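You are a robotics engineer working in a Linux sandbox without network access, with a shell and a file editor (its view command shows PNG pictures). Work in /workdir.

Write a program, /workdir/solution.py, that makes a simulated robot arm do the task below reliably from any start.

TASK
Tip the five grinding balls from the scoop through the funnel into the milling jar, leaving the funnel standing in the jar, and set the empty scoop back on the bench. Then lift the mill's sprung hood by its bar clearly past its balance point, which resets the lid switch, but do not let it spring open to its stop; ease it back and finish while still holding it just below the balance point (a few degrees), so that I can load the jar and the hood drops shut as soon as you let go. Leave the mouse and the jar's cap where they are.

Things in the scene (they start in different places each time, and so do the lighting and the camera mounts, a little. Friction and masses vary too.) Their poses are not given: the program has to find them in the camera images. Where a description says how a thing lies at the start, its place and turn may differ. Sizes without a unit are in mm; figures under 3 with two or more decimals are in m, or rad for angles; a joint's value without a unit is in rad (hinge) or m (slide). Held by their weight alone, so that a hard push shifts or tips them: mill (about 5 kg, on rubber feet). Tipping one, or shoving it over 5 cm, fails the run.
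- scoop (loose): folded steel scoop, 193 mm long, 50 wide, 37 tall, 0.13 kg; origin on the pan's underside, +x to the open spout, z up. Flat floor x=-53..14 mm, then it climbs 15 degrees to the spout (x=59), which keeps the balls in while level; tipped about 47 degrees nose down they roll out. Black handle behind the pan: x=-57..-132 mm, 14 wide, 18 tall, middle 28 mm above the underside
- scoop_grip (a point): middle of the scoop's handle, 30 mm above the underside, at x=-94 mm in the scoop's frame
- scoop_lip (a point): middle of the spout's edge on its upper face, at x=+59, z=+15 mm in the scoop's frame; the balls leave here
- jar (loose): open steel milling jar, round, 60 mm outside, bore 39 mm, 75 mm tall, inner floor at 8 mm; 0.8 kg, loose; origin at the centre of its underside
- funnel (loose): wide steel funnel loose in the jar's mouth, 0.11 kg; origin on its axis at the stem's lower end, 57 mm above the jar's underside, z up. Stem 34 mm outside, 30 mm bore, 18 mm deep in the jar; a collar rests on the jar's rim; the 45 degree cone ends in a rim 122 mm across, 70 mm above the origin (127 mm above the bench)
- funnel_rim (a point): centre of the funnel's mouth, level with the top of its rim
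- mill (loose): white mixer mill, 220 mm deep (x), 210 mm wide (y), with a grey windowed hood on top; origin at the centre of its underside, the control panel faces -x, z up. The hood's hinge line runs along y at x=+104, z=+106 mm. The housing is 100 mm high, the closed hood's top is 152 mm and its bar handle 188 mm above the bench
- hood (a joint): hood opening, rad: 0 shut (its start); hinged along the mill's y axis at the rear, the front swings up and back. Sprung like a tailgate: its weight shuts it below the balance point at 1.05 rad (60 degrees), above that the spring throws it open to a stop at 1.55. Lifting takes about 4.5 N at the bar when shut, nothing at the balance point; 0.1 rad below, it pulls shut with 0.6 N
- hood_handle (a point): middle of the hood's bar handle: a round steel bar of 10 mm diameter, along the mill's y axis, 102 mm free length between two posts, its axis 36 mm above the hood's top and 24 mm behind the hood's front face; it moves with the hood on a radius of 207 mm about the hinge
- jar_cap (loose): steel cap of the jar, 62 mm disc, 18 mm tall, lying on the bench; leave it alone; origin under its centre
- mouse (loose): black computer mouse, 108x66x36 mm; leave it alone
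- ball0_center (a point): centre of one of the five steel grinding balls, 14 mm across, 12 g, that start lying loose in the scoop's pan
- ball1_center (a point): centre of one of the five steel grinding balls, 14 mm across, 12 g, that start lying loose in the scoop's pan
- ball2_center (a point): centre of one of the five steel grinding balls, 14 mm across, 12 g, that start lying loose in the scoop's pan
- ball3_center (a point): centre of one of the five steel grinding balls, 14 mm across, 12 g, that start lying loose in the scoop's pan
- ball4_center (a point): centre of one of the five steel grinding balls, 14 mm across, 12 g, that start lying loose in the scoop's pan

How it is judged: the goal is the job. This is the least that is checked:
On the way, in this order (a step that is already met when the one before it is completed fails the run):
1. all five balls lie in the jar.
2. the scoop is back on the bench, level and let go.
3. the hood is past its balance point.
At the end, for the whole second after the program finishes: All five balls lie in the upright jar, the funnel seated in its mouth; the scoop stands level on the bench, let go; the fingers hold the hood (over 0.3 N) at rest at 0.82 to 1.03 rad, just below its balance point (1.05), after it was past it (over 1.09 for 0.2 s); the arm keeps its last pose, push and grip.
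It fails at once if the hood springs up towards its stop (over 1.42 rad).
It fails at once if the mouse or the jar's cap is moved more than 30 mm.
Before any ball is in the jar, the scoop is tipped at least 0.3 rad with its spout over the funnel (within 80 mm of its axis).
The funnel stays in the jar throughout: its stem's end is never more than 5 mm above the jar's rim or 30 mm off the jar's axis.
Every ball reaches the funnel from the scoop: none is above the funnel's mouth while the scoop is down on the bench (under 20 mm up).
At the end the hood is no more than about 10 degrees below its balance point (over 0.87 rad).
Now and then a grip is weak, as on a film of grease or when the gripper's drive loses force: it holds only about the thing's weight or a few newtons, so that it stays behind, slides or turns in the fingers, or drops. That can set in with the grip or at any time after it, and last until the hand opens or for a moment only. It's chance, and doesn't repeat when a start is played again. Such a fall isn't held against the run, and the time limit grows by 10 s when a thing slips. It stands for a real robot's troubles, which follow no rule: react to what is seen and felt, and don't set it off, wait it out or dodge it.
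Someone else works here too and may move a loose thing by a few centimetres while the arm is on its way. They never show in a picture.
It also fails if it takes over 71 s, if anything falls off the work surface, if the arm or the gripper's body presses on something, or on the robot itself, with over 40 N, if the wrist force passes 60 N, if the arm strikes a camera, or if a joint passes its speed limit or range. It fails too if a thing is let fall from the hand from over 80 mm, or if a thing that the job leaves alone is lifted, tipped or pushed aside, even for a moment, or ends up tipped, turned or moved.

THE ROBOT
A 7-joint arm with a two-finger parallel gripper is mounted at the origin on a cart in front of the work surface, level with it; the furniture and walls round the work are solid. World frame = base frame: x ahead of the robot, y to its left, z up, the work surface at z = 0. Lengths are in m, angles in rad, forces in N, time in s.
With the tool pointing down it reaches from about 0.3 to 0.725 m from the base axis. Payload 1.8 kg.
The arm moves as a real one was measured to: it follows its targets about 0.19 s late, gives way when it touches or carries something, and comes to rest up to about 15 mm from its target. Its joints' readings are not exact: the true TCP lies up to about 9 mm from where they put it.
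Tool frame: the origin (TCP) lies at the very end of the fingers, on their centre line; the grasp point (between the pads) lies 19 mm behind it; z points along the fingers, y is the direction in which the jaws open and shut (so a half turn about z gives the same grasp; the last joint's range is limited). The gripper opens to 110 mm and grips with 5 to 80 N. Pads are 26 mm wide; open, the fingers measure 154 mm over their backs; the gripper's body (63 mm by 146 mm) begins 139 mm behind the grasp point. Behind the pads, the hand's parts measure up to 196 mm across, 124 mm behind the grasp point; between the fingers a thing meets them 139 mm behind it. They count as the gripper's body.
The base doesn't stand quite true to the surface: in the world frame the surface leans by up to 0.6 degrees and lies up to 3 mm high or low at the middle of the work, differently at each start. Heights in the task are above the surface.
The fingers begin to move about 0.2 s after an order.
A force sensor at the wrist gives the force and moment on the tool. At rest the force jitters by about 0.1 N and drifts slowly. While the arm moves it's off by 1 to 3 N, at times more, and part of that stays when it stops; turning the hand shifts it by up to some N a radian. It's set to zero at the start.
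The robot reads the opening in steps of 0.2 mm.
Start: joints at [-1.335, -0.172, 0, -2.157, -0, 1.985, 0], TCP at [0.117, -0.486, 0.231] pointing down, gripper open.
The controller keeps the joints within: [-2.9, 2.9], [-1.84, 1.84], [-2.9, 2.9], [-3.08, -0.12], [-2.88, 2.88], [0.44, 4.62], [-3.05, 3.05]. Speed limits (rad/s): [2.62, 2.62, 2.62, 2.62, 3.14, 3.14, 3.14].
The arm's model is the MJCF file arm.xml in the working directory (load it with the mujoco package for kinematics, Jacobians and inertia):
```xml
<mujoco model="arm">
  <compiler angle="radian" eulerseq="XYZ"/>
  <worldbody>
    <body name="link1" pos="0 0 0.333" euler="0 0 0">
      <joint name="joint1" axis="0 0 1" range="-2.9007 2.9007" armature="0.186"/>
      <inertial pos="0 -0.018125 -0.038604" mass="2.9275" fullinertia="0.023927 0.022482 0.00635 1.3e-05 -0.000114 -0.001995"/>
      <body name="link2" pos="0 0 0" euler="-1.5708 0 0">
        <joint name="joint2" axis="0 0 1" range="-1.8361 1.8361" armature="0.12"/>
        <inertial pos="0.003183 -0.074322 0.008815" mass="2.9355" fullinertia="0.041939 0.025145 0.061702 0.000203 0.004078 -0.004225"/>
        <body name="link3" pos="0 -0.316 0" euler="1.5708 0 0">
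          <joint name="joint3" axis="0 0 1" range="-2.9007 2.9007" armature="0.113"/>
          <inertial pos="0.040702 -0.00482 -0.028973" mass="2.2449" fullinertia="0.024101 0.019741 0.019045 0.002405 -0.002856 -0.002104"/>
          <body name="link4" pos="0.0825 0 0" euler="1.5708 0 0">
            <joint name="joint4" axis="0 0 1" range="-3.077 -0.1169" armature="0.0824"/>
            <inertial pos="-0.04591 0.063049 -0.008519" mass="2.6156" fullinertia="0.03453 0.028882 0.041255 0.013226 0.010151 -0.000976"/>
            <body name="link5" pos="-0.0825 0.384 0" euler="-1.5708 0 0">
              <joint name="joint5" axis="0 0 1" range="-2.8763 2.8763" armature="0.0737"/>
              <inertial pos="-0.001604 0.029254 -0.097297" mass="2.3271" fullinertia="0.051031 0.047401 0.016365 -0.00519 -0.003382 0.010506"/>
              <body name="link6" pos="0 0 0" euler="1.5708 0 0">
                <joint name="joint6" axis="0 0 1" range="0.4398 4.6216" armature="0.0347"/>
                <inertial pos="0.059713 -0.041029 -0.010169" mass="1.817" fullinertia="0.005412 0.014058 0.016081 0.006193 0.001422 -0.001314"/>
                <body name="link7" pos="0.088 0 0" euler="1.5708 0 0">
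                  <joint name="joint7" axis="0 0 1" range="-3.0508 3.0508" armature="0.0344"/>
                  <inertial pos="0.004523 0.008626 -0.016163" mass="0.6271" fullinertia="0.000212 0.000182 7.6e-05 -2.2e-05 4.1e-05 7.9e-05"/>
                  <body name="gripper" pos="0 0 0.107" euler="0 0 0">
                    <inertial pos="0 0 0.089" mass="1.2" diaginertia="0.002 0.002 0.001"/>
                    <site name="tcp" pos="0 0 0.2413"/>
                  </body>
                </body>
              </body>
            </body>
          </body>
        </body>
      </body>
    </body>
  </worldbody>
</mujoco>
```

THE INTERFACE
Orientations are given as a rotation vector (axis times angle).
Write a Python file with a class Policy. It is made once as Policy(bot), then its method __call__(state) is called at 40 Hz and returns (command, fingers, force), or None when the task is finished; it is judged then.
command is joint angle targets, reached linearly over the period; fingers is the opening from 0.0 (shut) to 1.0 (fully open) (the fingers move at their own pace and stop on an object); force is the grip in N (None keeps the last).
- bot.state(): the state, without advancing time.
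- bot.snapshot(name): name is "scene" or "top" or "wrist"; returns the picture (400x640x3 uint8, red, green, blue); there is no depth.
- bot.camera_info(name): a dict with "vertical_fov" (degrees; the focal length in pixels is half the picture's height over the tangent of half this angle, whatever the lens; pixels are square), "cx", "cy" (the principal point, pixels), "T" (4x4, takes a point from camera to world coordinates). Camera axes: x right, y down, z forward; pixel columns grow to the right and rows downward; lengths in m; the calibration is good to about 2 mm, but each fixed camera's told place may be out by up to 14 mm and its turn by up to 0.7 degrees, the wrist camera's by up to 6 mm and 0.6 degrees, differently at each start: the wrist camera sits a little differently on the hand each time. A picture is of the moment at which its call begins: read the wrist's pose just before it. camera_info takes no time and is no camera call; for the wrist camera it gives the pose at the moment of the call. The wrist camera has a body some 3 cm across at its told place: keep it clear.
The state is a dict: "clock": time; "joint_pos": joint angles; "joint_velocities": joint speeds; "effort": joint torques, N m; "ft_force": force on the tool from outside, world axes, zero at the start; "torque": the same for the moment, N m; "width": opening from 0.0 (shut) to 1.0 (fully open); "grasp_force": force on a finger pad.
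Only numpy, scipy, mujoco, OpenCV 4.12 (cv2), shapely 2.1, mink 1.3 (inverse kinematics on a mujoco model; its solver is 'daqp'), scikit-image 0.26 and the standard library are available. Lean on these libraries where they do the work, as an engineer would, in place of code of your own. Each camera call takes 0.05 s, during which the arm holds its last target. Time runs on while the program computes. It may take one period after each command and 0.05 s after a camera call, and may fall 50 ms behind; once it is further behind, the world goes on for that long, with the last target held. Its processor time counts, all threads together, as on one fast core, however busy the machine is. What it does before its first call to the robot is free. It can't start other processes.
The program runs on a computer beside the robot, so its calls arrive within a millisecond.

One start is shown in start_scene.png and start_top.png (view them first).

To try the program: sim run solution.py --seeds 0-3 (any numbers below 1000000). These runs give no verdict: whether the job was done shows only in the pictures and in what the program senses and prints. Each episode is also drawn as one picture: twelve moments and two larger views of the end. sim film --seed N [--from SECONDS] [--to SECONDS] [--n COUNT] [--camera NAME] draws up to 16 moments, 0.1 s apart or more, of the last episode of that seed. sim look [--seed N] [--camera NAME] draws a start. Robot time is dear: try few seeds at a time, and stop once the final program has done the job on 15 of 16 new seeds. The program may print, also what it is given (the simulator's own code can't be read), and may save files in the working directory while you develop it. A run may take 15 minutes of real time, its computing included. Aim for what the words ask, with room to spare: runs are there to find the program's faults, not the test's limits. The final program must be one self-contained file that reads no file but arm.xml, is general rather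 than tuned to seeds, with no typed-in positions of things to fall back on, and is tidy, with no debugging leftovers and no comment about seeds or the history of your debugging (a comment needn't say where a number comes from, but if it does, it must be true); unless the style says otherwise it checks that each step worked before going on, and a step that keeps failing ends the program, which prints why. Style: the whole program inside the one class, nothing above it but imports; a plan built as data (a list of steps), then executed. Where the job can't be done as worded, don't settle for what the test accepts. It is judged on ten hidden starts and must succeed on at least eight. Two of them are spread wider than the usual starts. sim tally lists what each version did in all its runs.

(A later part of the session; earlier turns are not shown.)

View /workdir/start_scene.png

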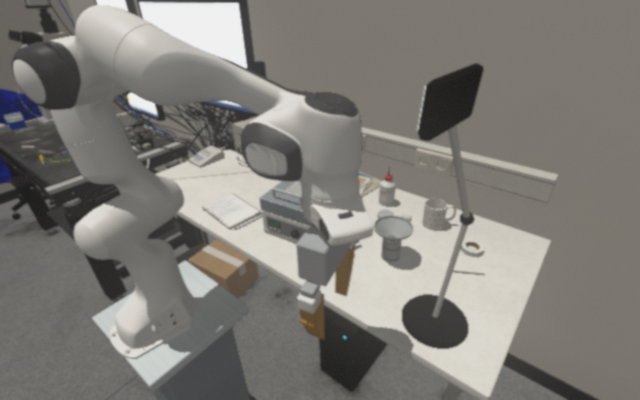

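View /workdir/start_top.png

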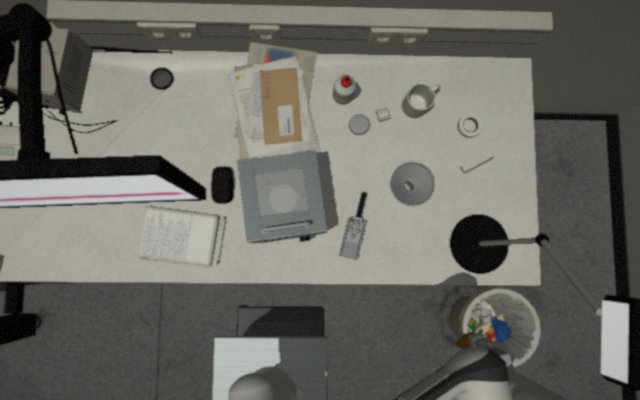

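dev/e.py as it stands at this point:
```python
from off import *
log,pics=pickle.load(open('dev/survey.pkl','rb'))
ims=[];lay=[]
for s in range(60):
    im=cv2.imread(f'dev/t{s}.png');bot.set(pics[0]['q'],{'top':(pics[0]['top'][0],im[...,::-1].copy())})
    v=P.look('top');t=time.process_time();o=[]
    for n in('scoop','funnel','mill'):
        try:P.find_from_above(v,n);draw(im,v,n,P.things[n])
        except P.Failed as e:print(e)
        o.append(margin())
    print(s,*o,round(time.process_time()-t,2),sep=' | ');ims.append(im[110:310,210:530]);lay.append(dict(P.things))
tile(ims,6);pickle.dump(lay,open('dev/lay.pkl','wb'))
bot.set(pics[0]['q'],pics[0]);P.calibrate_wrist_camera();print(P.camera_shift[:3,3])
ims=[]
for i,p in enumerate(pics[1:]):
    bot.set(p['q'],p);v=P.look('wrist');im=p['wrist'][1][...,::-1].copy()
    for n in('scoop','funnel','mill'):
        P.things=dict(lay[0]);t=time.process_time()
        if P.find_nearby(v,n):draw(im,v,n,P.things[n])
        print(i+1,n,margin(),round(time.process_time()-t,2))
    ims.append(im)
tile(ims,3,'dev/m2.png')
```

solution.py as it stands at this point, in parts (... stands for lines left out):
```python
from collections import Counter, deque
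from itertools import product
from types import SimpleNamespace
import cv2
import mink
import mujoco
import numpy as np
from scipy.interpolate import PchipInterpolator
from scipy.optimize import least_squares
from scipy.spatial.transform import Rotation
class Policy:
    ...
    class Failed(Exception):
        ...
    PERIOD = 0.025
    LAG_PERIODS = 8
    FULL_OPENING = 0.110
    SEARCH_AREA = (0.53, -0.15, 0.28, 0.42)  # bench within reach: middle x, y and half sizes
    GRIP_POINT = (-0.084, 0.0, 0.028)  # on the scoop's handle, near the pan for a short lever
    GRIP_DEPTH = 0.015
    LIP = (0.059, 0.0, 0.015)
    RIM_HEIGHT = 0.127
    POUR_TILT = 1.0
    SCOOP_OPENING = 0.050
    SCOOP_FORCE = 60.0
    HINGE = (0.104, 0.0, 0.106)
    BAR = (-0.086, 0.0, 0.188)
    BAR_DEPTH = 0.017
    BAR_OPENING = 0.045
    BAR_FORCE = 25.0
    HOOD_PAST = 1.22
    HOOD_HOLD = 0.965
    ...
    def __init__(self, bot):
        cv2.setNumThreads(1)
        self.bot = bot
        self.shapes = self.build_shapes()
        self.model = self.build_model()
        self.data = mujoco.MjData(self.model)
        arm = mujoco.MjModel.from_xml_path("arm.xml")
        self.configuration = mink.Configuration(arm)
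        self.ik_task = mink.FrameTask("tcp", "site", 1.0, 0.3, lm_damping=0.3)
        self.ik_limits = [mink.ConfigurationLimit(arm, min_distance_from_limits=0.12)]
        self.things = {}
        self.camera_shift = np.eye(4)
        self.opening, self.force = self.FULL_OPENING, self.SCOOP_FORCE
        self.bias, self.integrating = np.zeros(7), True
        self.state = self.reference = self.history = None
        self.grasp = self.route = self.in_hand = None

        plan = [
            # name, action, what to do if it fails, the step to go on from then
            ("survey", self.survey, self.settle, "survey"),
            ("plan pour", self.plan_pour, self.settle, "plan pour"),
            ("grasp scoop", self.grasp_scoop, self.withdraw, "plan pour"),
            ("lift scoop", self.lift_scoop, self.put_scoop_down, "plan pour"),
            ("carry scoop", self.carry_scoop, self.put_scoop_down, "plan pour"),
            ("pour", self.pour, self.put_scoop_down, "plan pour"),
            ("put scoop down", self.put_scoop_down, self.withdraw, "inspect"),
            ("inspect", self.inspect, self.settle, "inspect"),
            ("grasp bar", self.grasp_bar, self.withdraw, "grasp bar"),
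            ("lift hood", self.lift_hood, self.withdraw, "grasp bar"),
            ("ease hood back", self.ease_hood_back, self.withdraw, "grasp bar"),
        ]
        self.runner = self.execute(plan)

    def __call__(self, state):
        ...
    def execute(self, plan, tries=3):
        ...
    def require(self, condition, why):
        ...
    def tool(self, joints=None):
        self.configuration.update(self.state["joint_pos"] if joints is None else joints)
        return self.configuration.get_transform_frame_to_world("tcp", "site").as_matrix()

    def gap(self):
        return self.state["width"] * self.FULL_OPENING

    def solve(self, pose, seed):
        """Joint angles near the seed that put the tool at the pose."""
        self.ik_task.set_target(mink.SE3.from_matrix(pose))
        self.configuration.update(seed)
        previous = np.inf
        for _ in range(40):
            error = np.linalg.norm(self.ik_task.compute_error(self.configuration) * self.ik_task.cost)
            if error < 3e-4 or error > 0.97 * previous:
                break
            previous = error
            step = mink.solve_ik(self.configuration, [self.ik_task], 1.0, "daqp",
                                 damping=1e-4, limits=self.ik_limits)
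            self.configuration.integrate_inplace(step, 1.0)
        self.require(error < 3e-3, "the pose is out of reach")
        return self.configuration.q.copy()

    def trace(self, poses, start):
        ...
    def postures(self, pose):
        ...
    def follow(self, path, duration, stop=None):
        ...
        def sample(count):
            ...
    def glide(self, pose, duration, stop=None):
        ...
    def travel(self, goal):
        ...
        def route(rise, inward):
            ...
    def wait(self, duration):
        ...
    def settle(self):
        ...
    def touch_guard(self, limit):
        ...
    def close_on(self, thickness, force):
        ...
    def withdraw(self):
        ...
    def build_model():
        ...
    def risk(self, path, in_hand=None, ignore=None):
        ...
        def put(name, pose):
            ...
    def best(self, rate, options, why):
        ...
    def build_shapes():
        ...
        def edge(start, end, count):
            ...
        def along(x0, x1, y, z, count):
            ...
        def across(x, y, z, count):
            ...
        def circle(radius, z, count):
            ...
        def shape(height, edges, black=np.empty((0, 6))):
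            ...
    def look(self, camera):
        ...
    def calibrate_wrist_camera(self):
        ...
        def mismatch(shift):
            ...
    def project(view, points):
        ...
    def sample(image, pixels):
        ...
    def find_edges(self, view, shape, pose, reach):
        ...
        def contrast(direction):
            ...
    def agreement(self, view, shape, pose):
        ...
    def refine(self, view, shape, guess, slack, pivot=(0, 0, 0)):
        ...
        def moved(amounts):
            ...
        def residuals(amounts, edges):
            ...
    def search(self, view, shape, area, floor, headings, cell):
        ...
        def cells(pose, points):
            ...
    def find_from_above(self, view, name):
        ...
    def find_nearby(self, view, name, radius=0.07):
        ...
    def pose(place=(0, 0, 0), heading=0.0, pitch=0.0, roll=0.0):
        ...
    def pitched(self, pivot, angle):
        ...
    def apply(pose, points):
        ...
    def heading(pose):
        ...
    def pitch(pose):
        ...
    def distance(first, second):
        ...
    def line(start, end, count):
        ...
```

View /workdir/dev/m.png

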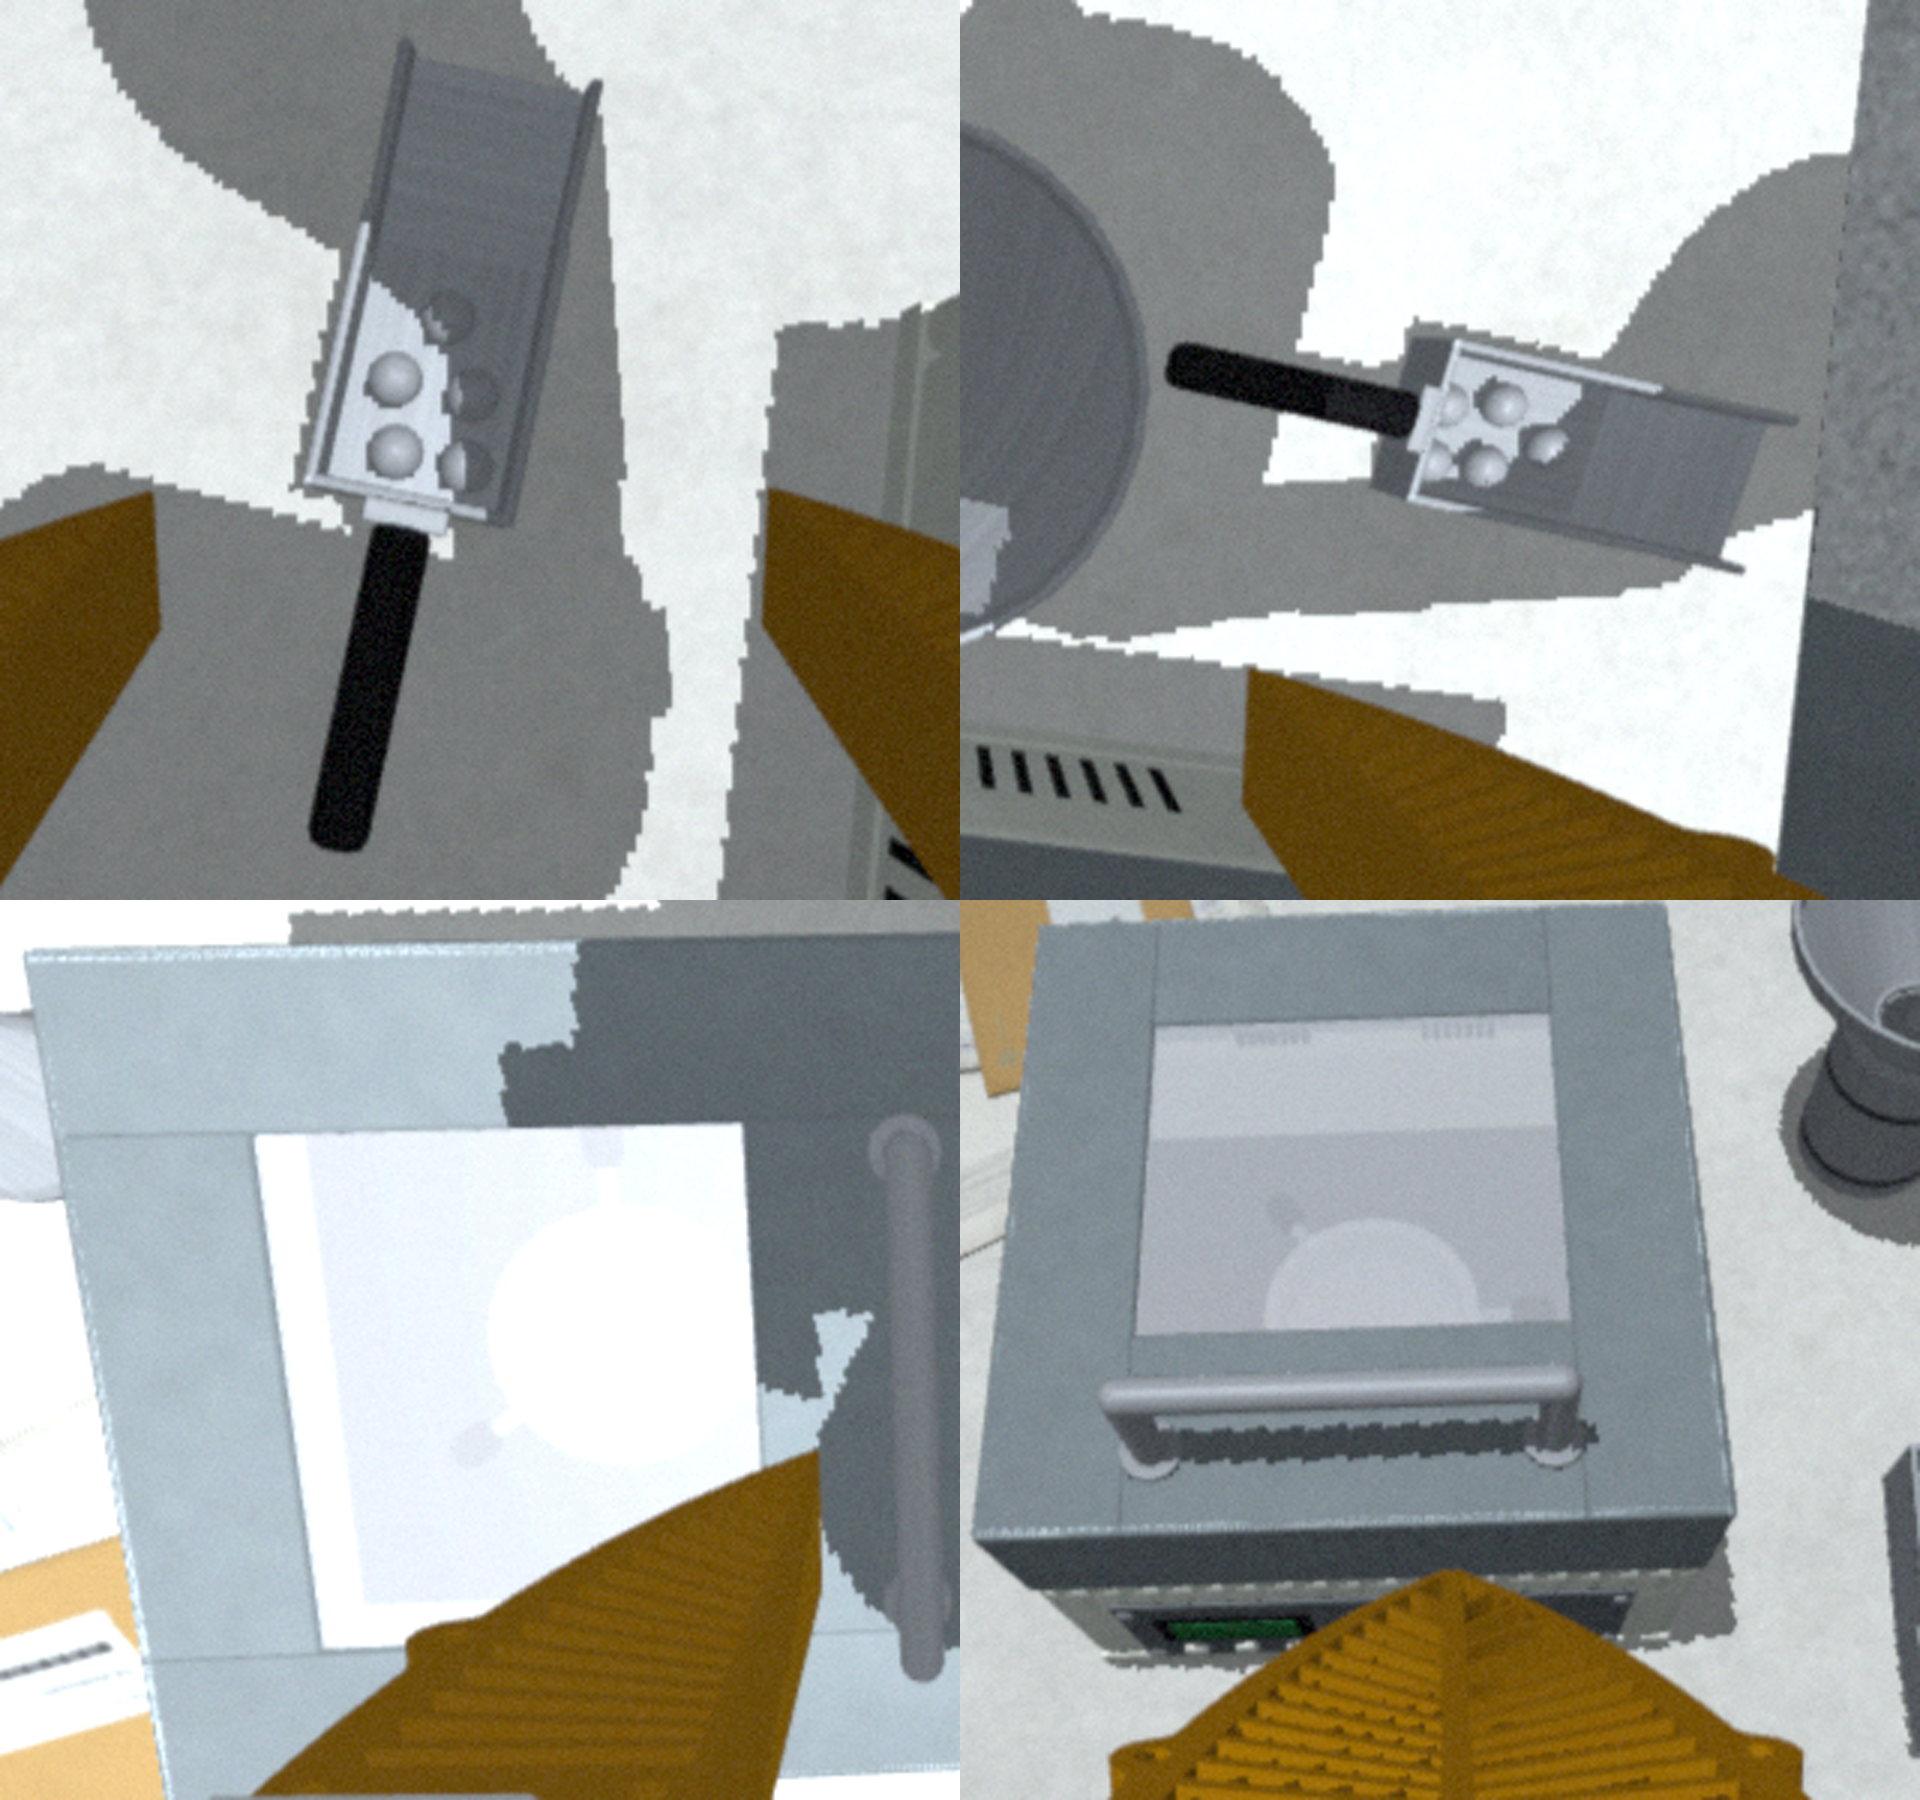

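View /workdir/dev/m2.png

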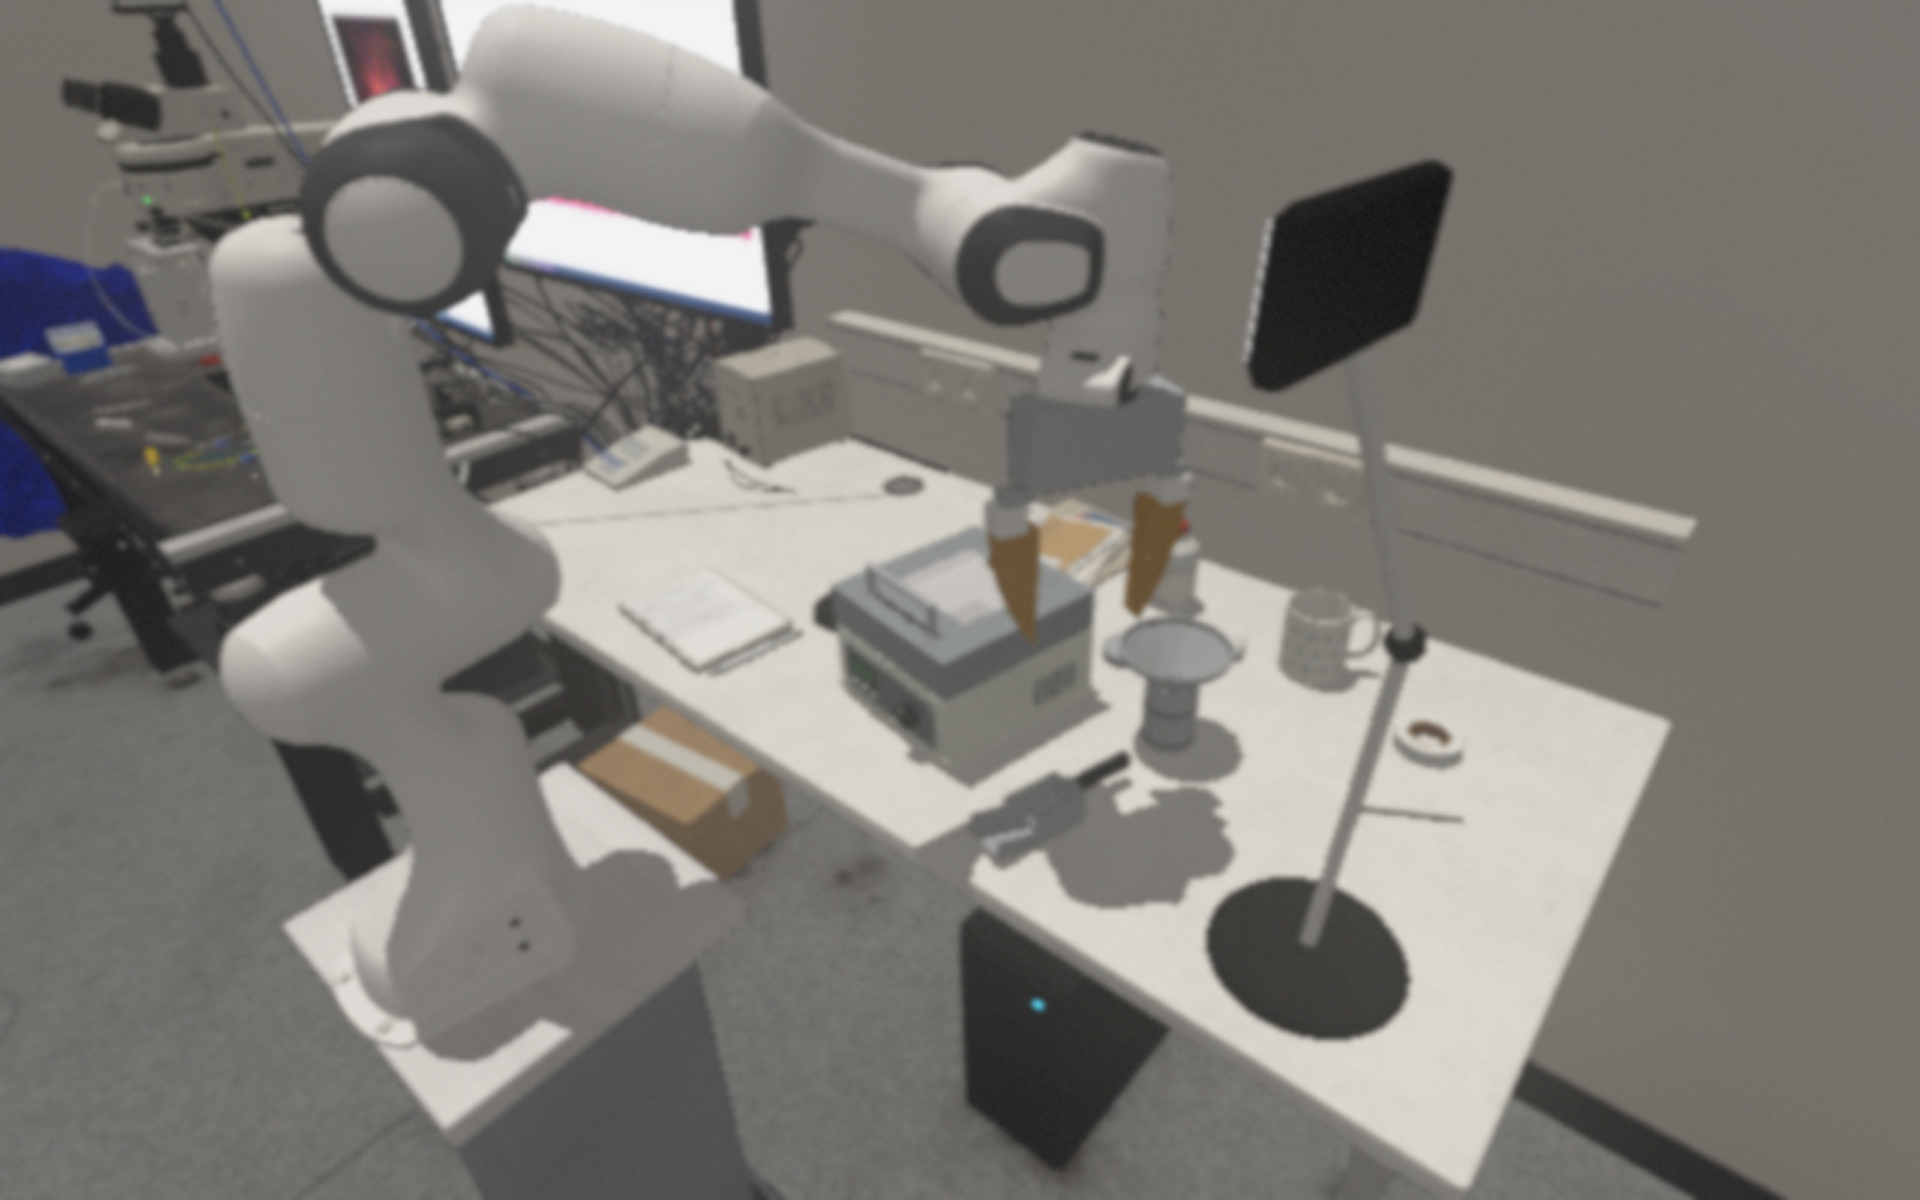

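```bash
cd /workdir; cat > dev/steps.txt <<'E'
    # ----------------------------------------------------------- scoop steps

    def survey(self):
        self.calibrate_wrist_camera()
        view = self.look("top")
        for name in self.shapes:
            self.find_from_above(view, name)
        yield

    def overview(self):
        """Takes a wrist picture with the scoop and the funnel side by side."""
        scoop, funnel = self.things["scoop"], self.things["funnel"]
        span = funnel[:2, 3] - scoop[:2, 3]

        def rate(joints):
            turn = self.heading(np.linalg.inv(scoop) @ self.tool(joints))
            return self.risk([joints]) + 0.5 * abs(turn) + abs(joints[6] - self.reference[6]), joints

        poses = [self.pose((*scoop[:2, 3] + share * span, 0.24), np.arctan2(span[1], span[0]) + side)
                 @ self.pose((-0.06, 0, 0), roll=np.pi)
                 for share in (0.4, 0.6) for side in (-np.pi / 2, np.pi / 2)]
        options = [(joints,) for pose in poses for joints in self.postures(pose)]
        self.opening = self.SCOOP_OPENING
        yield from self.travel(self.best(rate, options, "no view of scoop and funnel is in reach"))
        yield from self.settle()
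        view = self.look("wrist")
        self.require(self.find_nearby(view, "funnel"), "the wrist camera does not see the funnel")
        self.require(self.find_nearby(view, "scoop"), "the wrist camera does not see the scoop standing")
        return view

    def pouring_pose(self, heading, tilt):
        """The scoop with its lip just short of the funnel's axis; the lip sinks as it tips."""
        height = self.RIM_HEIGHT + 0.04 * np.exp(-2.5 * tilt)
        return (self.pose(self.things["funnel"][:3, 3], heading)
                @ self.pose((-0.012, 0, height), pitch=tilt) @ self.pose(-np.array(self.LIP)))

    def crossing(self, start, end, rise):
        """Tool poses that go up, across at the rise above the higher end, and down."""
        height = max(start[2, 3], end[2, 3]) + rise
        corners = [start] + [self.pose((0, 0, height - pose[2, 3])) @ pose for pose in (start, end)] + [end]
        poses = []
        for first, second in zip(corners, corners[1:]):
            turn = Rotation.from_matrix(first[:3, :3].T @ second[:3, :3]).magnitude()
            length = self.distance(first, second) + 0.1 * turn
            if length > 1e-6:
                poses += self.line(first, second, int(np.ceil(length / 0.06)))
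        return poses

    def plan_pour(self):
        """Picks the hand's lean on the handle together with the side to pour from."""
        scoop = self.things["scoop"]
        grasps = []
        for lean in (0.0, 0.2, 0.4, 0.6):
            grasp = self.pose(self.GRIP_POINT, pitch=-lean, roll=np.pi) @ self.pose((0, 0, self.GRIP_DEPTH))
            for raised in self.postures(self.pose((0, 0, 0.15)) @ scoop @ grasp):
                try:
                    path = self.trace(self.line(self.tool(raised), scoop @ grasp, 3), raised)
                except self.Failed:
                    continue
                grasps.append((self.risk(path) + 3 * abs(lean - 0.45), grasp, raised))

        def rate(choice, turn):
            cost, grasp, raised = choice
            heading, in_hand = self.heading(scoop) + turn, np.linalg.inv(grasp)
            tipping = [self.pouring_pose(heading, tilt) @ grasp for tilt in np.linspace(0, self.POUR_TILT + 0.1, 4)]
            for rise in (0.0, 0.06):
                carry = self.trace(self.crossing(self.tool(raised), tipping[0], rise), raised)
                carry_risk = self.risk(carry, in_hand, ignore="funnel")
                if carry_risk < 4:
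                    break
            pour = self.trace(tipping[1:], carry[-1])
            effort = np.abs(np.diff(np.vstack([carry, pour]), axis=0)).max(axis=1).sum()
            cost += carry_risk + self.risk(pour, in_hand, ignore="funnel") + 0.6 * effort + 10 * rise
            return cost, SimpleNamespace(grasp=grasp, raised=raised, heading=heading, rise=rise)

        options = product(sorted(grasps, key=lambda choice: choice[0])[:5], np.linspace(-3, 3, 15))
        self.route = self.best(rate, options, "no way to pour is in reach")
        yield

    def grasp_scoop(self):
        grasp = self.route.grasp
        yield from self.travel(self.route.raised)
        yield from self.home_in("scoop", grasp, 0.06)
        yield from self.close_on(0.014, self.SCOOP_FORCE)
        self.in_hand = np.linalg.inv(grasp)
        self.find_scoop_in_hand()

    def home_in(self, name, grasp, height):
        """Comes down on a grasp, given in the thing's frame, looking at the thing on the way."""
        for _ in range(3):
            yield from self.settle()
            self.require(self.find_nearby(self.look("wrist"), name), f"the wrist camera does not see the {name}")
            hover = self.pose((0, 0, height)) @ self.things[name] @ grasp
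            way = self.distance(hover, self.tool())
            if way < 0.008:
                break
            bumped = yield from self.glide(hover, 0.5 + 4 * way, self.touch_guard(8))
            self.require(not bumped, "the hand met something on the way down")
        bumped = yield from self.glide(self.things[name] @ grasp, 1.0, self.touch_guard(8))
        self.require(not bumped, "the fingers met something on the way down")
        yield from self.settle()
        self.find_nearby(self.look("wrist"), name)
        self.require(self.distance(self.things[name] @ grasp, self.tool()) < 0.008, f"the {name} has moved")

    def find_scoop_in_hand(self):
        """Measures how the scoop sits in the fingers and returns the picture."""
        self.require(self.holding(), "the scoop has left the fingers")
        view, shape = self.look("wrist"), self.shapes["scoop"]
        last = view.tool @ self.in_hand
        turned = max((last @ self.pitched(self.GRIP_POINT, angle) for angle in np.arange(-0.3, 1.5, 0.03)),
                     key=lambda pose: self.agreement(view, shape, pose))
        score, pose = max((self.refine(view, shape, guess, (0.004, 0.002, 0.002, 0, 0.04, 0.02), self.GRIP_POINT)
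                           for guess in (last, turned)), key=lambda fit: fit[0])
        self.require(score > 0.25, "the scoop is not seen in the fingers")
        self.in_hand = np.linalg.inv(view.tool) @ pose
        return view

    def check_scoop_firm(self):
        view = self.find_scoop_in_hand()
        self.require(abs(self.pitch(self.route.grasp @ self.in_hand)) < 0.12, "the scoop has turned in the fingers")
        return view

    def lift_scoop(self):
        yield from self.glide(self.pose((0, 0, 0.03)) @ self.tool(self.reference), 0.7)
        yield from self.wait(0.25)
        self.check_scoop_firm()

    def move_scoop(self, target, rise):
        poses = self.crossing(self.tool(self.reference), target @ np.linalg.inv(self.in_hand), rise)
        yield from self.follow(self.trace(poses, self.reference), 0.5 + 0.28 * len(poses),
                               lambda: not self.holding())
        yield from self.settle()

    def carry_scoop(self):
        for rise in (self.route.rise, 0, 0):
            yield from self.move_scoop(self.pouring_pose(self.route.heading, 0), rise)
            expected = self.things["funnel"]
            self.require(self.find_nearby(self.check_scoop_firm(), "funnel"), "the funnel is not under the spout")
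            if self.distance(expected, self.things["funnel"]) < 0.012:
                return
        raise self.Failed("the funnel does not stay under the spout")

    def tip(self, start, end, duration):
        poses = [self.pouring_pose(self.route.heading, tilt) @ np.linalg.inv(self.in_hand)
                 for tilt in np.linspace(start, end, 9)[1:]]
        yield from self.follow(self.trace(poses, self.reference), duration, lambda: not self.holding())

    def pour(self):
        yield from self.tip(0, self.POUR_TILT, 4.5)
        yield from self.wait(0.6)
        self.check_scoop_firm()
        yield from self.tip(self.POUR_TILT, 0, 1.5)

    def put_scoop_down(self):
        if self.holding():
            above = self.pose((0, 0, 0.02)) @ self.things["scoop"]
            away = self.distance(above, self.tool() @ self.in_hand) > 0.06
            yield from self.move_scoop(above, self.route.rise * away)
            self.find_scoop_in_hand()
            below = self.pose((0, 0, -0.012)) @ self.things["scoop"] @ np.linalg.inv(self.in_hand)
            self.integrating = False
            touched = yield from self.glide(below, 1.6, self.touch_guard(2.0))
            print("touched", touched)
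            self.reference = self.history[0]
        yield from self.withdraw()

    def inspect(self):
        yield from self.overview()

    # ------------------------------------------------------------ hood steps

    def bar_pose(self, angle, grasp):
        """The tool on the bar at a hood angle. The round bar turns between the pads."""
        shift = self.apply(self.pitched(self.HINGE, angle), self.BAR) - self.BAR
        return self.things["mill"] @ self.pose(shift) @ grasp

    def hood_angle(self):
        """The hood's angle, from where the hand has taken the bar."""
        bar = self.apply(np.linalg.inv(self.things["mill"]) @ self.tool() @ np.linalg.inv(self.grasp), self.BAR)
        now, shut = bar - self.HINGE, np.subtract(self.BAR, self.HINGE)
        return np.arctan2(now[2], -now[0]) - np.arctan2(shut[2], -shut[0])

    def grasp_bar(self):
        def rate(side, lean):
            grasp = (self.pose(self.BAR, pitch=-lean) @ self.pose(heading=side, roll=np.pi)
                     @ self.pose((0, 0, self.BAR_DEPTH)))
            above = next(self.postures(self.pose((0, 0, 0.07)) @ self.bar_pose(0, grasp)), None)
            self.require(above is not None, "the bar is out of reach")
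            path = self.trace([self.bar_pose(angle, grasp) for angle in np.linspace(0, self.HOOD_PAST + 0.15, 7)], above)
            return self.risk(path, ignore="mill") + 3 * lean + 0.3 * abs(above[6] - self.reference[6]), (grasp, above)

        options = product((-np.pi / 2, np.pi / 2), (0.0, 0.15, 0.3))
        self.grasp, above = self.best(rate, options, "the hood's swing is out of reach")
        self.opening = self.BAR_OPENING
        yield from self.travel(above)
        yield from self.home_in("mill", self.grasp, 0.07)
        self.integrating = False
        yield from self.close_on(0.010, self.BAR_FORCE)
        self.aim = 0.0

    def swing_hood(self, angle, duration):
        poses = [self.bar_pose(step, self.grasp) for step in np.linspace(self.aim, angle, 13)[1:]]
        self.aim = angle
        yield from self.follow(self.trace(poses, self.reference), duration, lambda: not self.holding())
        yield from self.settle()
        self.require(self.holding(), "the bar has slipped from the fingers")
        self.look("wrist")
        print("hood", self.hood_angle())

    def lift_hood(self):
        yield from self.swing_hood(0.8, 2.5)
        yield from self.swing_hood(self.HOOD_PAST, 1.5)
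        yield from self.wait(0.4)

    def ease_hood_back(self):
        yield from self.swing_hood(self.HOOD_HOLD, 1.5)
E
python - <<'E'
s=open('solution.py').read()
s=s.replace('    #STEPS\n',open('dev/steps.txt').read())
s=s.replace('''            ("plan pour", self.plan_pour, self.settle, "plan pour"),''','''            ("overview", self.overview, self.settle, "overview"),
            ("plan pour", self.plan_pour, self.settle, "plan pour"),''').replace(', "plan pour"),',', "overview"),')
s=s.replace('''    def solve(self''','''    def holding(self):
        return self.opening == 0 and self.gap() > 0.005

    def solve(self''')
open('solution.py','w').write(s)
E
python dev/e.py
```

```text
the top camera does not see the scoop
the top camera does not see the funnel
the top camera does not see the mill
0 | 0.20/0.16 [ 0.3347 -0.5137  0.    ] 2.494 | 0.15/0.14 [0.5514 0.1698 0.    ] 0.000 | 0.12/0.10 [ 0.3065 -0.5545  0.    ] -0.588 | 0.99
the top camera does not see the scoop
the top camera does not see the funnel
the top camera does not see the mill
1 | 0.20/0.19 [ 0.354  -0.5671  0.    ] 3.068 | 0.14/0.14 [ 0.3304 -0.5427  0.    ] 0.000 | 0.10/0.09 [ 0.3571 -0.5336  0.    ] 1.040 | 0.95
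the top camera does not see the scoop
the top camera does not see the funnel
the top camera does not see the mill
2 | 0.16/0.15 [ 0.3568 -0.5229  0.    ] 2.744 | 0.17/0.15 [0.5538 0.181  0.    ] 0.000 | 0.11/0.11 [ 0.3469 -0.5684  0.    ] 1.177 | 0.97
the top camera does not see the scoop
the top camera does not see the funnel
the top camera does not see the mill
3 | 0.18/0.18 [ 0.3183 -0.0487  0.    ] 0.029 | 0.15/0.13 [ 0.3488 -0.5324  0.    ] 0.000 | 0.13/0.11 [ 0.3384 -0.4928  0.    ] 0.069 | 1.0
the top camera does not see the scoop
the top camera does not see the funnel
the top camera does not see the mill
4 | 0.16/0.14 [ 0.3234 -0.5474  0.    ] 2.977 | 0.12/0.12 [ 0.3089 -0.5747  0.    ] 0.000 | 0.10/0.09 [ 0.296 -0.557  0.   ] -0.688 | 0.98
the top camera does not see the scoop
the top camera does not see the funnel
the top camera does not see the mill
5 | 0.17/0.16 [ 0.3314 -0.5663  0.    ] 3.067 | 0.12/0.12 [ 0.3264 -0.5427  0.    ] 0.000 | 0.11/0.09 [ 0.3199 -0.5525  0.    ] 1.175 | 0.98
the top camera does not see the scoop
the top camera does not see the funnel
the top camera does not see the mill
6 | 0.14/0.13 [ 0.3265 -0.5602  0.    ] -3.094 | 0.12/0.11 [ 0.3076 -0.5422  0.    ] 0.000 | 0.08/0.08 [ 0.3195 -0.54    0.    ] -0.604 | 0.98
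the top camera does not see the scoop
the top camera does not see the funnel
the top camera does not see the mill
7 | 0.15/0.15 [ 0.3341 -0.5729  0.    ] -3.079 | 0.12/0.11 [ 0.3533 -0.5215  0.    ] 0.000 | 0.11/0.10 [ 0.3363 -0.514   0.    ] 1.038 | 1.0
the top camera does not see the scoop
the top camera does not see the funnel
the top camera does not see the mill
8 | 0.18/0.15 [ 0.3366 -0.5788  0.    ] -2.755 | 0.16/0.13 [ 0.3378 -0.5214  0.    ] 0.000 | 0.10/0.09 [ 0.312  -0.5427  0.    ] 0.916 | 1.01
the top camera does not see the scoop
the top camera does not see the funnel
the top camera does not see the mill
9 | 0.17/0.17 [ 0.311  -0.5594  0.    ] 3.031 | 0.15/0.11 [ 0.3139 -0.5601  0.    ] 0.000 | 0.11/0.09 [ 0.3142 -0.5657  0.    ] 1.132 | 0.98
the top camera does not see the scoop
the top camera does not see the funnel
the top camera does not see the mill
10 | 0.14/0.14 [ 0.3314 -0.5712  0.    ] -3.004 | 0.12/0.11 [ 0.3242 -0.5282  0.    ] 0.000 | 0.10/0.08 [ 0.3394 -0.5166  0.    ] 0.987 | 0.98
the top camera does not see the scoop
the top camera does not see the funnel
the top camera does not see the mill
11 | 0.19/0.15 [ 0.2895 -0.5705  0.    ] -2.770 | 0.13/0.10 [ 0.2848 -0.5525  0.    ] 0.000 | 0.12/0.10 [ 0.2848 -0.5583  0.    ] 1.155 | 0.93
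the top camera does not see the scoop
the top camera does not see the funnel
the top camera does not see the mill
12 | 0.16/0.16 [ 0.3091 -0.5479  0.    ] 3.032 | 0.14/0.11 [ 0.3114 -0.5321  0.    ] 0.000 | 0.10/0.09 [ 0.3136 -0.5328  0.    ] 0.949 | 0.89
the top camera does not see the scoop
the top camera does not see the funnel
the top camera does not see the mill
13 | 0.17/0.10 [ 0.4522 -0.4556  0.    ] 1.604 | 0.15/0.10 [ 0.3283 -0.5687  0.    ] 0.000 | 0.10/0.09 [ 0.366  -0.5033  0.    ] -0.083 | 0.91
the top camera does not see the scoop
the top camera does not see the funnel
the top camera does not see the mill
14 | 0.20/0.17 [ 0.2915 -0.5589  0.    ] 3.078 | 0.15/0.14 [ 0.2885 -0.564   0.    ] 0.000 | 0.11/0.09 [ 0.3231 -0.5491  0.    ] 1.249 | 0.92
the top camera does not see the scoop
the top camera does not see the funnel
the top camera does not see the mill
15 | 0.16/0.16 [ 0.299  -0.5752  0.    ] 2.936 | 0.15/0.12 [ 0.2962 -0.5664  0.    ] 0.000 | 0.11/0.09 [ 0.3335 -0.5391  0.    ] -0.397 | 0.91
the top camera does not see the scoop
the top camera does not see the funnel
the top camera does not see the mill
16 | 0.19/0.17 [0.5805 0.2693 0.    ] 2.827 | 0.14/0.12 [ 0.3103 -0.5554  0.    ] 0.000 | 0.10/0.10 [ 0.3252 -0.5632  0.    ] 1.157 | 0.91
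the top camera does not see the scoop
the top camera does not see the funnel
the top camera does not see the mill
17 | 0.10/0.10 [ 0.3587 -0.5705  0.    ] 2.936 | 0.13/0.13 [ 0.341  -0.5565  0.    ] 0.000 | 0.08/0.08 [ 0.3292 -0.5585  0.    ] -0.719 | 0.93
the top camera does not see the scoop
the top camera does not see the funnel
the top camera does not see the mill
18 | 0.17/0.14 [0.5785 0.0866 0.    ] -1.502 | 0.16/0.13 [ 0.301  -0.5631  0.    ] 0.000 | 0.11/0.09 [ 0.3146 -0.5497  0.    ] 1.011 | 0.94
the top camera does not see the scoop
the top camera does not see the funnel
the top camera does not see the mill
19 | 0.16/0.14 [ 0.3274 -0.5689  0.    ] 3.111 | 0.16/0.13 [ 0.3374 -0.5223  0.    ] 0.000 | 0.13/0.10 [ 0.3265 -0.5404  0.    ] 0.986 | 0.95
the top camera does not see the scoop
the top camera does not see the funnel
the top camera does not see the mill
20 | 0.22/0.15 [0.5726 0.2483 0.    ] 2.872 | 0.12/0.10 [ 0.3195 -0.5332  0.    ] 0.000 | 0.11/0.10 [ 0.3122 -0.4966  0.    ] -0.059 | 0.96
the top camera does not see the scoop
the top camera does not see the funnel
the top camera does not see the mill
21 | 0.17/0.16 [ 0.3035 -0.5557  0.    ] 3.096 | 0.12/0.11 [ 0.3016 -0.5272  0.    ] 0.000 | 0.13/0.12 [ 0.2793 -0.5449  0.    ] 0.952 | 0.93
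the top camera does not see the scoop
the top camera does not see the funnel
the top camera does not see the mill
22 | 0.14/0.14 [ 0.319  -0.5642  0.    ] 2.903 | 0.13/0.12 [ 0.316  -0.5441  0.    ] 0.000 | 0.12/0.10 [ 0.302  -0.4732  0.    ] 0.085 | 0.96
the top camera does not see the scoop
the top camera does not see the funnel
the top camera does not see the mill
23 | 0.19/0.14 [ 0.3209 -0.5318  0.    ] -2.851 | 0.13/0.13 [ 0.3168 -0.5159  0.    ] 0.000 | 0.10/0.10 [0.5133 0.1605 0.    ] -0.165 | 0.96
the top camera does not see the scoop
the top camera does not see the funnel
the top camera does not see the mill
24 | 0.14/0.11 [ 0.378  -0.5559  0.    ] 2.807 | 0.14/0.11 [ 0.3344 -0.5595  0.    ] 0.000 | 0.10/0.09 [ 0.3182 -0.5613  0.    ] -0.735 | 0.95
the top camera does not see the scoop
the top camera does not see the funnel
the top camera does not see the mill
25 | 0.17/0.17 [ 0.3377 -0.5554  0.    ] -2.761 | 0.10/0.10 [ 0.32   -0.5241  0.    ] 0.000 | 0.09/0.07 [ 0.3173 -0.5255  0.    ] 1.036 | 0.95
the top camera does not see the scoop
the top camera does not see the funnel
the top camera does not see the mill
26 | 0.15/0.14 [ 0.3281 -0.5496  0.    ] 3.028 | 0.13/0.13 [ 0.297  -0.5508  0.    ] 0.000 | 0.09/0.09 [ 0.3165 -0.5556  0.    ] 1.118 | 0.94
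the top camera does not see the scoop
the top camera does not see the funnel
the top camera does not see the mill
27 | 0.17/0.14 [ 0.3343 -0.5582  0.    ] -2.933 | 0.14/0.12 [ 0.3394 -0.4972  0.    ] 0.000 | 0.10/0.10 [ 0.3142 -0.5248  0.    ] 1.115 | 0.94
the top camera does not see the scoop
the top camera does not see the funnel
the top camera does not see the mill
28 | 0.21/0.20 [ 0.3381 -0.5641  0.    ] -2.891 | 0.14/0.10 [ 0.3267 -0.5367  0.    ] 0.000 | 0.11/0.10 [ 0.3205 -0.5402  0.    ] 1.170 | 0.93
the top camera does not see the scoop
the top camera does not see the funnel
the top camera does not see the mill
29 | 0.19/0.18 [ 0.2896 -0.0111  0.    ] 0.067 | 0.15/0.14 [ 0.3145 -0.5219  0.    ] 0.000 | 0.12/0.08 [ 0.2917 -0.5545  0.    ] -0.814 | 0.95
the top camera does not see the scoop
the top camera does not see the funnel
the top camera does not see the mill
30 | 0.22/0.20 [ 0.3065 -0.5542  0.    ] 2.984 | 0.17/0.13 [ 0.3042 -0.5015  0.    ] 0.000 | 0.11/0.10 [ 0.3235 -0.507   0.    ] -0.666 | 0.92
the top camera does not see the scoop
the top camera does not see the funnel
the top camera does not see the mill
31 | 0.15/0.13 [ 0.3253 -0.5326  0.    ] 2.893 | 0.15/0.11 [ 0.3219 -0.529   0.    ] 0.000 | 0.10/0.09 [ 0.3074 -0.5362  0.    ] -0.818 | 0.87
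the top camera does not see the scoop
the top camera does not see the funnel
the top camera does not see the mill
32 | 0.22/0.20 [ 0.309  -0.5681  0.    ] -3.132 | 0.11/0.10 [ 0.3201 -0.5353  0.    ] 0.000 | 0.10/0.10 [ 0.3078 -0.5568  0.    ] 1.079 | 0.87
the top camera does not see the scoop
the top camera does not see the funnel
the top camera does not see the mill
33 | 0.16/0.09 [ 0.2822 -0.0044  0.    ] -0.061 | 0.13/0.12 [ 0.3109 -0.5398  0.    ] 0.000 | 0.12/0.10 [ 0.3008 -0.5614  0.    ] 0.955 | 0.86
the top camera does not see the scoop
the top camera does not see the funnel
the top camera does not see the mill
34 | 0.14/0.09 [ 0.3274 -0.5511  0.    ] -3.044 | 0.11/0.11 [ 0.3641 -0.5441  0.    ] 0.000 | 0.08/0.08 [ 0.3367 -0.5583  0.    ] -0.706 | 0.87
the top camera does not see the scoop
the top camera does not see the funnel
the top camera does not see the mill
35 | 0.17/0.11 [0.3046 0.015  0.    ] 0.027 | 0.13/0.10 [ 0.3266 -0.5129  0.    ] 0.000 | 0.08/0.08 [ 0.3171 -0.5283  0.    ] 0.970 | 0.89
the top camera does not see the scoop
the top camera does not see the funnel
the top camera does not see the mill
36 | 0.21/0.16 [ 0.3135 -0.5124  0.    ] 2.564 | 0.14/0.11 [ 0.2893 -0.5161  0.    ] 0.000 | 0.08/0.08 [ 0.3053 -0.5733  0.    ] 1.084 | 0.87
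the top camera does not see the scoop
the top camera does not see the funnel
the top camera does not see the mill
37 | 0.19/0.16 [0.5697 0.2687 0.    ] 3.001 | 0.14/0.14 [ 0.3077 -0.5412  0.    ] 0.000 | 0.10/0.09 [ 0.2916 -0.5443  0.    ] -0.699 | 0.9
the top camera does not see the scoop
the top camera does not see the funnel
the top camera does not see the mill
38 | 0.11/0.10 [ 0.307  -0.5608  0.    ] 2.916 | 0.15/0.14 [ 0.3126 -0.5459  0.    ] 0.000 | 0.09/0.08 [ 0.2986 -0.5726  0.    ] 1.107 | 0.87
the top camera does not see the scoop
the top camera does not see the funnel
the top camera does not see the mill
39 | 0.18/0.17 [ 0.3642 -0.5282  0.    ] 2.821 | 0.16/0.13 [ 0.3534 -0.5459  0.    ] 0.000 | 0.12/0.09 [ 0.3516 -0.5365  0.    ] -0.602 | 0.89
the top camera does not see the scoop
the top camera does not see the funnel
the top camera does not see the mill
40 | 0.22/0.17 [ 0.2821 -0.5575  0.    ] 2.815 | 0.16/0.11 [ 0.2772 -0.5241  0.    ] 0.000 | 0.09/0.08 [ 0.3063 -0.5681  0.    ] 1.074 | 0.89
the top camera does not see the scoop
the top camera does not see the funnel
the top camera does not see the mill
41 | 0.11/0.10 [0.2741 0.0264 0.    ] 0.096 | 0.12/0.10 [ 0.3081 -0.523   0.    ] 0.000 | 0.08/0.06 [ 0.2808 -0.5353  0.    ] 1.024 | 0.84
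the top camera does not see the scoop
the top camera does not see the funnel
the top camera does not see the mill
42 | 0.13/0.12 [ 0.2884 -0.576   0.    ] -2.822 | 0.14/0.13 [ 0.3015 -0.5653  0.    ] 0.000 | 0.09/0.09 [ 0.2722 -0.5207  0.    ] 0.935 | 0.84
the top camera does not see the scoop
the top camera does not see the funnel
the top camera does not see the mill
43 | 0.21/0.16 [ 0.3146 -0.076   0.    ] 0.186 | 0.14/0.14 [ 0.3545 -0.5457  0.    ] 0.000 | 0.10/0.10 [ 0.3248 -0.5541  0.    ] -0.640 | 0.85
the top camera does not see the scoop
the top camera does not see the funnel
the top camera does not see the mill
44 | 0.27/0.19 [ 0.372  -0.5568  0.    ] 2.807 | 0.15/0.13 [ 0.3104 -0.5629  0.    ] 0.000 | 0.11/0.07 [ 0.3392 -0.559   0.    ] 0.965 | 0.87
the top camera does not see the scoop
the top camera does not see the funnel
the top camera does not see the mill
45 | 0.17/0.17 [ 0.3166 -0.5435  0.    ] 2.998 | 0.13/0.13 [ 0.3091 -0.5503  0.    ] 0.000 | 0.11/0.10 [ 0.3037 -0.5512  0.    ] 1.199 | 0.88
the top camera does not see the scoop
the top camera does not see the funnel
the top camera does not see the mill
46 | 0.18/0.16 [ 0.3116 -0.0744  0.    ] 0.017 | 0.08/0.07 [ 0.3221 -0.5621  0.    ] 0.000 | 0.11/0.09 [ 0.3477 -0.5393  0.    ] -0.400 | 0.88
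the top camera does not see the scoop
the top camera does not see the funnel
the top camera does not see the mill
47 | 0.20/0.18 [ 0.3299 -0.5491  0.    ] 2.797 | 0.11/0.09 [ 0.3421 -0.5494  0.    ] 0.000 | 0.12/0.09 [ 0.3341 -0.5439  0.    ] -0.456 | 0.87
the top camera does not see the scoop
the top camera does not see the funnel
the top camera does not see the mill
48 | 0.14/0.14 [ 0.3264 -0.5669  0.    ] 2.923 | 0.13/0.13 [ 0.3179 -0.5518  0.    ] 0.000 | 0.11/0.10 [ 0.3149 -0.5494  0.    ] 1.124 | 0.87
the top camera does not see the scoop
the top camera does not see the funnel
the top camera does not see the mill
49 | 0.13/0.13 [ 0.336  -0.5519  0.    ] 2.699 | 0.10/0.09 [ 0.3118 -0.5489  0.    ] 0.000 | 0.10/0.09 [ 0.2838 -0.5638  0.    ] 1.000 | 0.94
the top camera does not see the scoop
the top camera does not see the funnel
the top camera does not see the mill
50 | 0.14/0.13 [ 0.3145 -0.5438  0.    ] 2.928 | 0.16/0.13 [ 0.3256 -0.5175  0.    ] 0.000 | 0.12/0.12 [0.6491 0.0833 0.    ] 0.102 | 0.91
the top camera does not see the scoop
the top camera does not see the funnel
the top camera does not see the mill
51 | 0.17/0.15 [ 0.3635 -0.5093  0.    ] 2.629 | 0.16/0.14 [ 0.3259 -0.518   0.    ] 0.000 | 0.10/0.10 [ 0.3191 -0.5199  0.    ] 0.887 | 0.97
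the top camera does not see the scoop
the top camera does not see the funnel
the top camera does not see the mill
52 | 0.17/0.14 [ 0.3556 -0.5323  0.    ] 3.132 | 0.14/0.13 [ 0.335 -0.535  0.   ] 0.000 | 0.13/0.11 [0.658  0.0962 0.    ] 0.125 | 0.95
the top camera does not see the scoop
the top camera does not see the funnel
the top camera does not see the mill
53 | 0.22/0.21 [ 0.2975 -0.5662  0.    ] 2.991 | 0.16/0.15 [0.5772 0.2003 0.    ] 0.000 | 0.09/0.09 [ 0.3185 -0.5692  0.    ] 0.965 | 0.94
the top camera does not see the scoop
the top camera does not see the funnel
the top camera does not see the mill
54 | 0.15/0.09 [ 0.3028 -0.5408  0.    ] 3.035 | 0.10/0.09 [ 0.3188 -0.5338  0.    ] 0.000 | 0.08/0.08 [ 0.3393 -0.5438  0.    ] 1.058 | 0.89
the top camera does not see the scoop
the top camera does not see the funnel
the top camera does not see the mill
55 | 0.18/0.17 [ 0.314  -0.5724  0.    ] -2.972 | 0.12/0.10 [ 0.3268 -0.4995  0.    ] 0.000 | 0.12/0.10 [ 0.3157 -0.531   0.    ] 1.142 | 0.86
the top camera does not see the scoop
the top camera does not see the funnel
the top camera does not see the mill
56 | 0.21/0.18 [ 0.3366 -0.56    0.    ] -3.094 | 0.14/0.12 [ 0.3152 -0.5401  0.    ] 0.000 | 0.12/0.11 [ 0.3256 -0.4684  0.    ] 0.144 | 0.84
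the top camera does not see the scoop
the top camera does not see the funnel
the top camera does not see the mill
57 | 0.20/0.18 [ 0.3084 -0.5686  0.    ] 2.993 | 0.15/0.14 [ 0.2809 -0.5113  0.    ] 0.000 | 0.10/0.09 [ 0.2942 -0.5612  0.    ] 1.016 | 0.86
the top camera does not see the scoop
the top camera does not see the funnel
the top camera does not see the mill
58 | 0.13/0.13 [ 0.3182 -0.5487  0.    ] -3.095 | 0.10/0.09 [ 0.3264 -0.5342  0.    ] 0.000 | 0.08/0.08 [ 0.3286 -0.5048  0.    ] 1.027 | 0.86
the top camera does not see the scoop
the top camera does not see the funnel
the top camera does not see the mill
59 | 0.17/0.15 [ 0.3057 -0.5749  0.    ] -3.092 | 0.14/0.12 [ 0.3274 -0.5025  0.    ] 0.000 | 0.12/0.10 [ 0.3055 -0.5341  0.    ] 1.074 | 0.92
[-0.0011 -0.0033 -0.0007]
Traceback (most recent call last):
  File "/workdir/dev/e.py", line 19, in <module>
    if P.find_nearby(v,n):draw(im,v,n,P.things[n])
       ~~~~~~~~~~~~~^^^^^
  File "/workdir/solution.py", line 721, in find_nearby
    shape, known = self.shapes[name], self.things[name]
                                      ~~~~~~~~~~~^^^^^^
KeyError: 'scoop'
```

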